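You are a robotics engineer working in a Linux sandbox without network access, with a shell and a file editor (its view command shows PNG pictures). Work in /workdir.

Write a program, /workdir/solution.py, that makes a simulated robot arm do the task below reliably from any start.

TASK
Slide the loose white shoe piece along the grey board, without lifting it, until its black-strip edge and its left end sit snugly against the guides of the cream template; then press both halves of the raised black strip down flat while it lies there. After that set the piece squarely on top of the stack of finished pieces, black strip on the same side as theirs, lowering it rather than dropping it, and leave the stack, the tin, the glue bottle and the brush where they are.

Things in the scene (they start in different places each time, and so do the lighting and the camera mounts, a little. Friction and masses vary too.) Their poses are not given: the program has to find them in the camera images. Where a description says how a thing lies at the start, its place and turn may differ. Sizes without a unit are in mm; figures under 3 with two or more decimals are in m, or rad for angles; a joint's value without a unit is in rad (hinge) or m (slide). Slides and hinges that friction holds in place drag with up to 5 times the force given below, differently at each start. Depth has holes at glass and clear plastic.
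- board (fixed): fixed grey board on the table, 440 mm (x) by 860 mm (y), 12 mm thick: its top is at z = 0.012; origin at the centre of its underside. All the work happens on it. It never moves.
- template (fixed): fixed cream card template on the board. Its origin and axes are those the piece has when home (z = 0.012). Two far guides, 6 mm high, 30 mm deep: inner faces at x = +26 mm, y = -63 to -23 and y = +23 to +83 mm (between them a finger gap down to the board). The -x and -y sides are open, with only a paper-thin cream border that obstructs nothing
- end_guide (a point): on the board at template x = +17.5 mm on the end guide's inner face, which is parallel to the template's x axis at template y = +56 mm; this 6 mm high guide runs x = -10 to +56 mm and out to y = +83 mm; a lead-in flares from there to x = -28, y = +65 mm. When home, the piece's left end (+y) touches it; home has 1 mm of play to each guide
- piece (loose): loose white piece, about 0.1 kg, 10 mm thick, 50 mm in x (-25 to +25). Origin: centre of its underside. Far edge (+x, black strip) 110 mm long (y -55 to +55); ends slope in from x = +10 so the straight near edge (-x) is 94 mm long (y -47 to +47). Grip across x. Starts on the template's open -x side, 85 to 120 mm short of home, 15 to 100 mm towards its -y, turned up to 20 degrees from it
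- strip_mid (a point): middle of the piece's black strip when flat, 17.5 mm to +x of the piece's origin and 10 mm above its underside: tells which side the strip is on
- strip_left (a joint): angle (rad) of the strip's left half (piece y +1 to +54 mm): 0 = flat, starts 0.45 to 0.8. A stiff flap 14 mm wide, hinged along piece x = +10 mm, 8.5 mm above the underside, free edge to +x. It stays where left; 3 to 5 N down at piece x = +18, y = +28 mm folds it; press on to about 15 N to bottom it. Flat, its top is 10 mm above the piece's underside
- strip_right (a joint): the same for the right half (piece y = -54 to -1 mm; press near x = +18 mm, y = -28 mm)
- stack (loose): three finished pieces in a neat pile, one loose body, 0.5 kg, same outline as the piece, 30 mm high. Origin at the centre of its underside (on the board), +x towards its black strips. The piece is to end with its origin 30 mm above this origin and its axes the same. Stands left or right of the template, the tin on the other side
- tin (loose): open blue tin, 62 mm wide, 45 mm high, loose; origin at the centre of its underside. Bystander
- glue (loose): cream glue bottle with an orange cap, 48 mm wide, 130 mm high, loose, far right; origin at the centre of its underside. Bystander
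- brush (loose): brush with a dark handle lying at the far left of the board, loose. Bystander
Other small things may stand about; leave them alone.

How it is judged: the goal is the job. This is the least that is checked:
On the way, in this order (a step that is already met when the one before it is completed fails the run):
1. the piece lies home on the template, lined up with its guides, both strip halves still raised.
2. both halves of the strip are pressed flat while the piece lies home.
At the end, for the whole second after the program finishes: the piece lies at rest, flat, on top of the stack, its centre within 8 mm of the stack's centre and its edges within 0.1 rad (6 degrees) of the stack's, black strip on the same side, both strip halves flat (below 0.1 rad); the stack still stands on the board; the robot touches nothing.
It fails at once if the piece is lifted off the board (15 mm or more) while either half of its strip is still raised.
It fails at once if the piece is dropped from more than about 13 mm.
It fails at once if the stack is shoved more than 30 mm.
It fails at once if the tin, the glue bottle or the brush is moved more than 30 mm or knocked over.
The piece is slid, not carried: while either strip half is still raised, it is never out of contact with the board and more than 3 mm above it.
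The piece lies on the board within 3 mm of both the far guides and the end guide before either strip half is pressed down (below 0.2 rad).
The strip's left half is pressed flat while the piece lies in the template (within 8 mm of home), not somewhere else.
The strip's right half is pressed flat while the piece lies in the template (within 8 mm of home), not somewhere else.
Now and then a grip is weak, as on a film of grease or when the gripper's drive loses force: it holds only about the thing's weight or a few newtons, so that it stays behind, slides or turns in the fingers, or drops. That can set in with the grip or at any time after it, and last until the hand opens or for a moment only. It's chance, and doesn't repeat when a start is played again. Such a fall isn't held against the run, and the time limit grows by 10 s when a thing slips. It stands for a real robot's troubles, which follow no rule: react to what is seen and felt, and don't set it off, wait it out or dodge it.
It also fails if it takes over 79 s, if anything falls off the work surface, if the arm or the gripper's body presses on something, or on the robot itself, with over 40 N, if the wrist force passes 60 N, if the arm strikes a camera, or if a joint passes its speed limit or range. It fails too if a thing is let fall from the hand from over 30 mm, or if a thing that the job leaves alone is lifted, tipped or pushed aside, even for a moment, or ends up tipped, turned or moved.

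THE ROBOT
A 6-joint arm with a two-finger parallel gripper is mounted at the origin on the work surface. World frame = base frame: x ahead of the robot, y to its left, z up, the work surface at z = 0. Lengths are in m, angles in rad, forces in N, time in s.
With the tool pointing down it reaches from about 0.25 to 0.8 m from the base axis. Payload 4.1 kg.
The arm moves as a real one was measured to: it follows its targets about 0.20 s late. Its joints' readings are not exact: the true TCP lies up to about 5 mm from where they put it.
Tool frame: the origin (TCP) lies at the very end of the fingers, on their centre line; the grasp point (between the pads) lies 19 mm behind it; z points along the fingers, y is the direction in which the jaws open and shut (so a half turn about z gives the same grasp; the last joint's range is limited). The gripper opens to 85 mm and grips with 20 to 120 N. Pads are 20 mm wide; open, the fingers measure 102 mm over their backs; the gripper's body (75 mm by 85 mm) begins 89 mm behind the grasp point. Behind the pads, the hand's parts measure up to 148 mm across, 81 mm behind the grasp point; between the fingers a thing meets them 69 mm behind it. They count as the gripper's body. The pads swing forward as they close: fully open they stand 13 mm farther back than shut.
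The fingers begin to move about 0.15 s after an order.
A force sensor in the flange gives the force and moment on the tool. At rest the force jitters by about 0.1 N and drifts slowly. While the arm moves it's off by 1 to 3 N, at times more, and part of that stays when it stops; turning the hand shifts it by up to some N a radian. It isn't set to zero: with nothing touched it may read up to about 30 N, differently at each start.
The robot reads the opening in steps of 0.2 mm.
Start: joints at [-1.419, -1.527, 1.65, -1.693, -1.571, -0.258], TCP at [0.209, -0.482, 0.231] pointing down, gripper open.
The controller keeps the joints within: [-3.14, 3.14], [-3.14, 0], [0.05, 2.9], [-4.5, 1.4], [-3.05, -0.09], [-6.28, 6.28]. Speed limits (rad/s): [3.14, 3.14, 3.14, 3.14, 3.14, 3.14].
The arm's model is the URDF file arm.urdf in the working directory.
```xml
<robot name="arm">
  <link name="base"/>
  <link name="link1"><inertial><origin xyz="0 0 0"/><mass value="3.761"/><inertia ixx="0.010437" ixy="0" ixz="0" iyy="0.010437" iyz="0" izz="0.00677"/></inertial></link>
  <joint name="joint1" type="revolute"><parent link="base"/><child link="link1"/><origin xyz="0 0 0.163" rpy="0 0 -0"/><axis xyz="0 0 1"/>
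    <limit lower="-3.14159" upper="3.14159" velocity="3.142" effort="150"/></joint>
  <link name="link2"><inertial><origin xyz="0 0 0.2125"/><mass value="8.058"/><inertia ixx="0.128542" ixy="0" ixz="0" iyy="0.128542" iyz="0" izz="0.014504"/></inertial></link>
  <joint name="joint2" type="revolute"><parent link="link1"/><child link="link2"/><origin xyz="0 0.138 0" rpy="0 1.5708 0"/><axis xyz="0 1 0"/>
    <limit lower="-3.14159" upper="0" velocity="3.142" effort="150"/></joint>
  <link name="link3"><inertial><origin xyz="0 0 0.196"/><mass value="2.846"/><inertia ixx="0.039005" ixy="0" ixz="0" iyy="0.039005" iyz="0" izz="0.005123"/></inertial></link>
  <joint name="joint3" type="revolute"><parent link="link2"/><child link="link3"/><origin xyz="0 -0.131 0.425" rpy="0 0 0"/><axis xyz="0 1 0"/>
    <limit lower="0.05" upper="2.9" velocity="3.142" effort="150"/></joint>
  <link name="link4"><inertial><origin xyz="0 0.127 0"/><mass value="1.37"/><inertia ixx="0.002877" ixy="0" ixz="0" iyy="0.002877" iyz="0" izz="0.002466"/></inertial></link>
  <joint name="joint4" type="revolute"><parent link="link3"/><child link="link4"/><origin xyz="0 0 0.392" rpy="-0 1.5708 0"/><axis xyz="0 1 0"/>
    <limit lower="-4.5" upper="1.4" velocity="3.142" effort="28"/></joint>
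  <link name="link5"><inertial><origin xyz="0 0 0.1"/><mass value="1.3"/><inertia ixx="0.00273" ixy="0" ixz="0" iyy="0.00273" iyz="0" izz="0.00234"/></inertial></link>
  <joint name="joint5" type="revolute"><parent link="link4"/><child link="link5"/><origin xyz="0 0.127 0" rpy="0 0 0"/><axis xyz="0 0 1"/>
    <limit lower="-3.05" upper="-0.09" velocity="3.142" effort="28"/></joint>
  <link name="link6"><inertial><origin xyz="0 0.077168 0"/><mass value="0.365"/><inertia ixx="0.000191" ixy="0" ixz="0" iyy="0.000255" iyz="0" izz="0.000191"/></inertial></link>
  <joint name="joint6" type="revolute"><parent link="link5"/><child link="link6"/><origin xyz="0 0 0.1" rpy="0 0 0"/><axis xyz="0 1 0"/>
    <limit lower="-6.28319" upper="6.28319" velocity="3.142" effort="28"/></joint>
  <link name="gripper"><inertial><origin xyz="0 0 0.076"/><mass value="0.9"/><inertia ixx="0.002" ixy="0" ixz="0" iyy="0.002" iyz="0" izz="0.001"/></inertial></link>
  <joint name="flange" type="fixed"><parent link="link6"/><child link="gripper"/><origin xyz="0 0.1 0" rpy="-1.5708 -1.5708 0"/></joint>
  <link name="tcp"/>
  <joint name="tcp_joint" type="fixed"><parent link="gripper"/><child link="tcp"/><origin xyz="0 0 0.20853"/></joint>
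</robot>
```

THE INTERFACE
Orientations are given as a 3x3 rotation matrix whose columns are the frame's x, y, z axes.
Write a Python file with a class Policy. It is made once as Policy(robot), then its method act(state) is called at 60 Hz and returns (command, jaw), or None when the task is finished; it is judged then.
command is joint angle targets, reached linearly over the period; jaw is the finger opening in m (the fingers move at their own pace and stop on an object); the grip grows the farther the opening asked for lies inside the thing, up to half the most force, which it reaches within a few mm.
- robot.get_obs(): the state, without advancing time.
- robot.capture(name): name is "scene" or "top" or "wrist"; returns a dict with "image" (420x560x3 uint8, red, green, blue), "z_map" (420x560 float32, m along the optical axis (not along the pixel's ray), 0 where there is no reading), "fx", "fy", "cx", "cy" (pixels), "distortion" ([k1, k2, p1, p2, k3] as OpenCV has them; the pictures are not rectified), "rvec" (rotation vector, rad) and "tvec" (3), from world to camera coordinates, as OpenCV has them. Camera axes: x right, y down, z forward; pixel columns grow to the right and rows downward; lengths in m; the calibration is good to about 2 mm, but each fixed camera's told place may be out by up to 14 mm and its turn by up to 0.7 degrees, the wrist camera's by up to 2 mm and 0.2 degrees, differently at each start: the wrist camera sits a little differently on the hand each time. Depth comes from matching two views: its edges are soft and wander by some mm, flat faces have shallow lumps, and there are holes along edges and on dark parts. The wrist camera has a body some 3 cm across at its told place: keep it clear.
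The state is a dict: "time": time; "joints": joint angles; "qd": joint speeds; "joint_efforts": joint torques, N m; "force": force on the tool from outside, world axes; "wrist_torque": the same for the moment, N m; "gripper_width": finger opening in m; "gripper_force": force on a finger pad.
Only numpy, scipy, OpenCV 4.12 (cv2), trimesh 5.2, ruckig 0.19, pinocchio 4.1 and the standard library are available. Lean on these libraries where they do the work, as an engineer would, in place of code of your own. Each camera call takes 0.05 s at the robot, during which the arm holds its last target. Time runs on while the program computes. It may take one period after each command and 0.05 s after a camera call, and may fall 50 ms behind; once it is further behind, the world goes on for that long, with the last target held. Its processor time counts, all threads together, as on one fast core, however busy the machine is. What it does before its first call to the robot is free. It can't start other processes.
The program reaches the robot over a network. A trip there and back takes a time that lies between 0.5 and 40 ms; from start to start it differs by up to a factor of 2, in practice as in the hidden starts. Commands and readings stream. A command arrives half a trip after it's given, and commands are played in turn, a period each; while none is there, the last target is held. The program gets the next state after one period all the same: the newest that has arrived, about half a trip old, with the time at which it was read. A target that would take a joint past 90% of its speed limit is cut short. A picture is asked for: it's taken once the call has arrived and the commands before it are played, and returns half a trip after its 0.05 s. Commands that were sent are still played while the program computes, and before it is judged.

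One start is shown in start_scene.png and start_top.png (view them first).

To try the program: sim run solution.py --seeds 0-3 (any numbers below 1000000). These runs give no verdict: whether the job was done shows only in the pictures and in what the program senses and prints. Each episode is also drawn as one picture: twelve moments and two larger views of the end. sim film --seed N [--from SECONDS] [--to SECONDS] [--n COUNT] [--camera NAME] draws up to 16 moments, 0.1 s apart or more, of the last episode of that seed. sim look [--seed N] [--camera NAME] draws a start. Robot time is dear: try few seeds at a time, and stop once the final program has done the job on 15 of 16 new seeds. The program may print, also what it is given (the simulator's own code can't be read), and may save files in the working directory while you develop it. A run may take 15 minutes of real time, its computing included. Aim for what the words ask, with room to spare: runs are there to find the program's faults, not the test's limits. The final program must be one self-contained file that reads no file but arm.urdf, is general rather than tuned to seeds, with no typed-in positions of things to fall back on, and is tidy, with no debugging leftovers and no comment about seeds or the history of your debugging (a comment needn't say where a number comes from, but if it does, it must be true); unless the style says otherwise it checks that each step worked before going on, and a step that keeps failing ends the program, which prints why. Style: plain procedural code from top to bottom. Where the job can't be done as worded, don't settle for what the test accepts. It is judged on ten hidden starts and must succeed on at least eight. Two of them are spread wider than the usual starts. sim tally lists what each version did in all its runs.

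View /workdir/start_scene.png

View /workdir/start_top.png

```bash
cd /workdir; ls -la; sim --help; sim run --help; sim look --help; sim film --help; nproc; python3 --version
```

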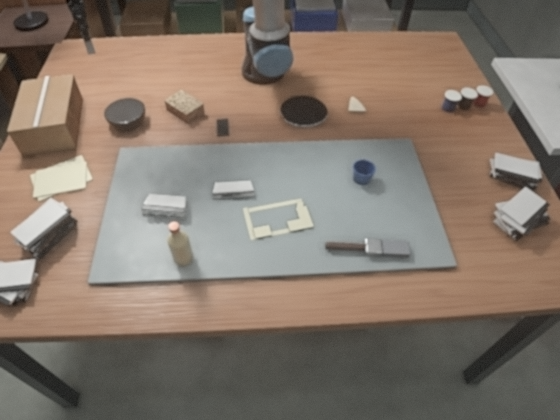

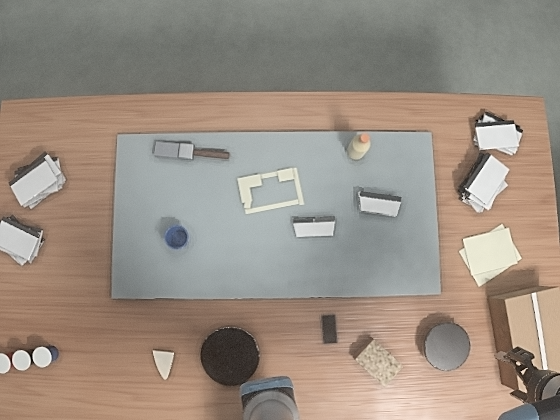

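```text
total 604
drwxr-xr-x  3 agent agent   4096 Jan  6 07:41 .
drwxr-xr-x 23 root  root    4096 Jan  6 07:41 ..
-rw-r--r--  1 agent agent   2854 Jan  1  1970 arm.urdf
drwxr-xr-x  2 agent agent   4096 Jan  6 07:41 pics
-rw-r--r--  1 agent agent 285205 Jan  1  1970 start_scene.png
-rw-r--r--  1 agent agent 311489 Jan  1  1970 start_top.png
usage: sim [-h] {run,look,film,tally} ...

positional arguments:
  {run,look,film,tally}

options:
  -h, --help            show this help message and exit
usage: sim run [-h] [--seeds SEEDS] [--film] program

positional arguments:
  program

options:
  -h, --help     show this help message and exit
  --seeds SEEDS
  --film
usage: sim look [-h] [--seed SEED] [--camera CAMERA]

options:
  -h, --help       show this help message and exit
  --seed SEED
  --camera CAMERA
usage: sim film [-h] [--seed SEED] [--from START] [--to STOP] [--n N]
                [--camera CAMERA]

options:
  -h, --help       show this help message and exit
  --seed SEED
  --from START
  --to STOP
  --n N
  --camera CAMERA
4
Python 3.13.15
```

```bash
cd /workdir; cat arm.urdf | head -5; for s in 1 2 3; do sim look --seed $s --camera top; done; sim look --seed 1 --camera wrist; sim look --seed 1; ls pics; sim tally; python3 -c "import matplotlib; print('mpl')"; pip list 2>/dev/null
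```

```text
<robot name="arm">
  <link name="base"/>
  <link name="link1"><inertial><origin xyz="0 0 0"/><mass value="3.761"/><inertia ixx="0.010437" ixy="0" ixz="0" iyy="0.010437" iyz="0" izz="0.00677"/></inertial></link>
  <joint name="joint1" type="revolute"><parent link="base"/><child link="link1"/><origin xyz="0 0 0.163" rpy="0 0 -0"/><axis xyz="0 0 1"/>
    <limit lower="-3.14159" upper="3.14159" velocity="3.142" effort="150"/></joint>
picture: /workdir/pics/look_1.png
picture: /workdir/pics/look_2.png
picture: /workdir/pics/look_3.png
picture: /workdir/pics/look_4.png
picture: /workdir/pics/look_5.png
look_1.png
look_2.png
look_3.png
look_4.png
look_5.png
no runs yet
Traceback (most recent call last):
  File "<string>", line 1, in <module>
    import matplotlib; print('mpl')
    ^^^^^^^^^^^^^^^^^
ModuleNotFoundError: No module named 'matplotlib'
```

View /workdir/pics/look_1.png

View /workdir/pics/look_2.png

View /workdir/pics/look_3.png

View /workdir/pics/look_4.png

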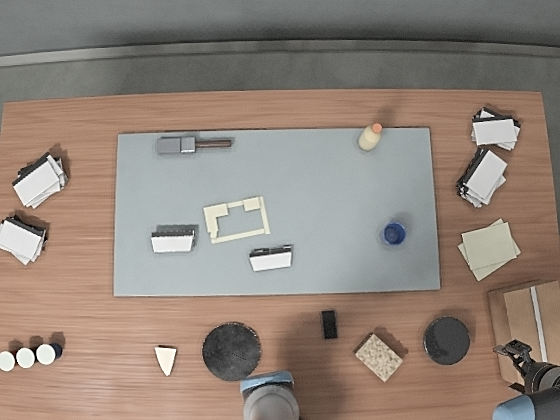

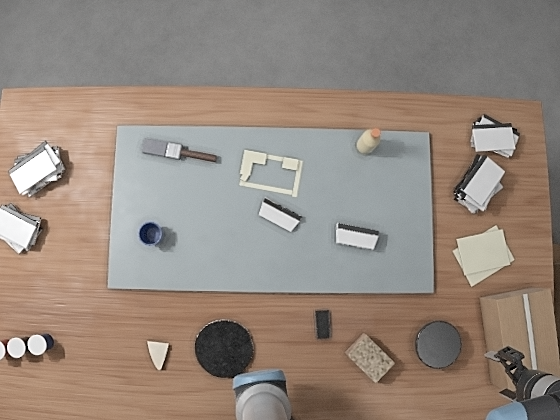

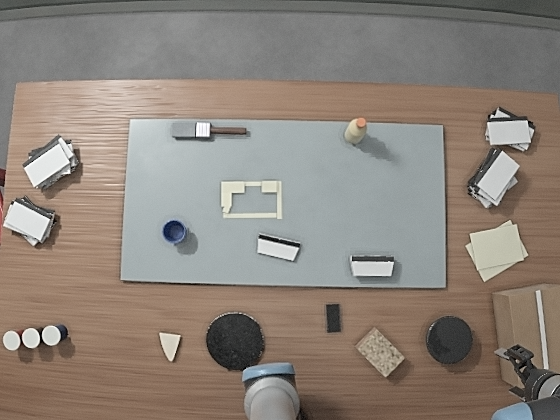

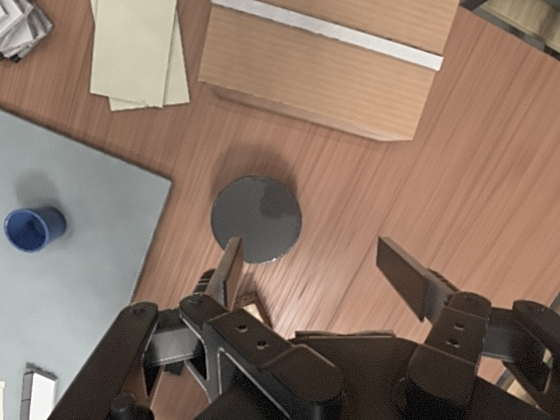

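```bash
cd /workdir; mkdir -p dev; cat > dev/probe.py <<'E'
import numpy as np, pinocchio as pin, pickle, cv2, time
from scipy.spatial.transform import Rotation as Rot
M=pin.buildModelFromUrdf('arm.urdf'); D=M.createData(); F=M.getFrameId('tcp')
def fk(q):
    pin.framesForwardKinematics(M,D,np.array(q,float)); return D.oMf[F].homogeneous.copy()
def ik(T,q):
    q=np.array(q,float)
    for _ in range(100):
        C=fk(q); e=np.r_[T[:3,3]-C[:3,3],pin.log3(T[:3,:3]@C[:3,:3].T)]
        if np.abs(e).max()<1e-7:break
        J=pin.computeFrameJacobian(M,D,q,F,pin.LOCAL_WORLD_ALIGNED)
        d=np.linalg.solve(J,e); q+=d*min(1,.3/np.abs(d).max())
    return q
def pose(p,yaw):
    T=np.eye(4);c,s=np.cos(yaw),np.sin(yaw);T[:3,:3]=[[c,s,0],[s,-c,0],[0,0,-1]];T[:3,3]=p;return T
class Policy:
    def __init__(s,robot):
        s.r=robot; s.g=s.run()
    def act(s,st):
        s.st=st; return next(s.g,None)
    def run(s):
        out=[]
        def cap(n):
            c=s.r.capture(n); c['name']=n; c['obs']=s.r.get_obs(); c['T']=fk(c['obs']['joints']); out.append(c); return c
        cap('top');cap('scene');c=cap('wrist')
        print(s.st); print(c['T'])
        W=np.eye(4);W[:3,:3]=cv2.Rodrigues(np.array(c['rvec']))[0];W[:3,3]=np.ravel(c['tvec'])
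        print(np.linalg.inv(c['T'])@np.linalg.inv(W))
        for c in out: print(c['fx'],c['fy'],c['cx'],c['cy'],c['distortion'],c['rvec'],c['tvec'])
        q=np.array(s.st['joints'])
        for p,y in [([.45,0,.22],np.pi/2),([.45,0,.12],np.pi/2),([.45,-.2,.2],np.pi/2),([.45,.2,.2],np.pi/2)]:
            T=pose(p,y); q1=ik(T,q); print(q1)
            for t in np.linspace(0,1,130):
                yield q+(q1-q)*(3*t*t-2*t**3),.085
            q=q1
            for _ in range(30): yield q,.085
            cap('wrist'); print(s.st['force'])
        pickle.dump(out,open('dev/probe_%d.pkl'%int(time.time()*10),'wb'))
E
python3 - <<'E'
import sys; sys.path.insert(0,'dev')
from probe import *
q=[-1.419, -1.527, 1.65, -1.693, -1.571, -0.258]
print(fk(q).round(3))
for y in [0,np.pi/2,-np.pi/2,np.pi]: print(y,ik(pose([.45,0,.2],y),q))
E
```

```text
[[ 0.398 -0.917 -0.     0.209]
 [-0.917 -0.398  0.001 -0.481]
 [-0.001 -0.    -1.     0.231]
 [ 0.     0.     0.     1.   ]]
0 [-0.3023648  -1.70056787  1.89540816 -1.76564287 -1.57079282 -0.30236113]
1.5707963267948966 [-0.30236368 -1.70056704  1.89540687 -1.76563999 -1.57079742 -1.87315633]
-1.5707963267948966 [-0.30236424 -1.70056859  1.89540997 -1.76564856 -1.57079523  1.26843576]
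3.141592653589793 [-0.30236317 -1.70056777  1.89540864 -1.76564564 -1.57079983  2.83923316]
```

```bash
cd /workdir; sed -i 's/,np.pi\/2)/,-np.pi\/2)/g' dev/probe.py; sim run dev/probe.py --seeds 1; ls dev pics
```

```text
seed 1: ran (12.53 s)
  peaks (forces smoothed over 0.04 s; joint_speed as a share of its limit): {'wrist_N': 0.75, 'joint_speed': 0.33}
  printed:
    {'time': 0.0, 'joints': array([-1.419096, -1.527084,  1.649604, -1.693224, -1.570788, -0.258084]), 'qd': array([-0.000591  ,  0.00066749, -0.00204965, -0.00031486,  0.00384772,
            0.00223938]), 'joint_efforts': array([  0.04482379, -24.8053144 , -22.96255543,  -2.56677923,
             0.03336718,   0.04038765]), 'force': array([ 1.34714271, -8.82481047, -3.97232342]), 'wrist_torque': array([0.03373984, 0.00897386, 0.00964342]), 'gripper_force': 0.0, 'gripper_width': 0.085505}
    [[ 3.98414889e-01 -9.17205308e-01 -1.02016443e-05  2.09175501e-01]
     [-9.17205303e-01 -3.98414888e-01  9.83233101e-05 -4.81509570e-01]
     [-9.42471489e-05 -2.98164684e-05 -9.99999995e-01  2.31168804e-01]
     [ 0.00000000e+00  0.00000000e+00  0.00000000e+00  1.00000000e+00]]
    [[-3.28098096e-04 -9.74342576e-01 -2.25069849e-01  6.64041857e-02]
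     [ 9.99999864e-01 -4.10913653e-04  3.21111940e-04 -2.24416889e-02]
     [-4.05357309e-04 -2.25069713e-01  9.74342578e-01 -1.88665673e-01]
     [ 0.00000000e+00  0.00000000e+00  0.00000000e+00  1.00000000e+00]]
    457.24054756494377 457.24054756494377 275.84039865706495 203.31229222529544 [-0.15435597  0.          0.          0.          0.        ] [ 2.12375004 -2.16795567  0.14364035] [0.02628185 0.58907764 1.12502898]
    427.18742113300465 427.18742113300465 279.5593916461931 200.5612751864612 [-0.0804278  0.         0.         0.         0.       ] [ 1.90136971  1.69034428 -0.60850694] [-0.08384065 -0.4274944   1.48781243]
    291.6928417081422 291.6928417081422 276.81604818708894 208.85256383913088 [-0.02812051  0.          0.          0.          0.        ] [-0.62530413  3.01181872  0.34336403] [0.0224887  0.48167889 0.54221627]
    [-0.30236424 -1.70882849  1.85069889 -1.71267758 -1.57079523  1.26843576]
    [ 0.15835567 -9.56263806 -3.96323526]
    [-0.30236424 -1.63896865  2.05517172 -1.98701025 -1.57079523  1.26843576]
    [ 0.39588367 -9.04094247 -3.36516493]
    [-0.69381281 -1.59438816  1.79822182 -1.77464016 -1.57079398  0.87698719]
    [ 0.51004401 -8.86432323 -3.90923009]
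    [ 0.14263646 -1.59438811  1.79822199 -1.77464119 -1.57079685  1.71343646]
    [ 0.80477631 -9.46239241 -4.10848663]
seed 1 drawn, picture: /workdir/pics/film_1_1.png
1 run
dev:
probe.py
probe_17992214448.pkl

pics:
film_1_1.png
look_1.png
look_2.png
look_3.png
look_4.png
look_5.png
```

```bash
cd /workdir; cat > dev/show.py <<'E'
import pickle,sys,cv2,numpy as np
o=pickle.load(open(sys.argv[1],'rb'))
rows=[]
for c in o[3:7]:
    R=cv2.Rodrigues(np.array(c['rvec']))[0];t=np.ravel(c['tvec'])
    K=np.array([[c['fx'],0,c['cx']],[0,c['fy'],c['cy']],[0,0,1]])
    u,v=np.meshgrid(np.arange(560.),np.arange(420.))
    n=cv2.undistortPoints(np.stack([u,v],-1).reshape(-1,1,2),K,np.array(c['distortion'])).reshape(420,560,2)
    P=(np.dstack([n,np.ones((420,560))])*c['z_map'][...,None]-t)@R
    h=cv2.applyColorMap(np.clip((P[...,2]-.0)/.05*255,0,255).astype(np.uint8),cv2.COLORMAP_TURBO);h[c['z_map']==0]=0
    rows.append(np.hstack([c['image'][...,::-1],h]))
cv2.imwrite('dev/a.png',np.vstack(rows))
E
python3 dev/show.py dev/probe_*.pkl
```

View /workdir/dev/a.png

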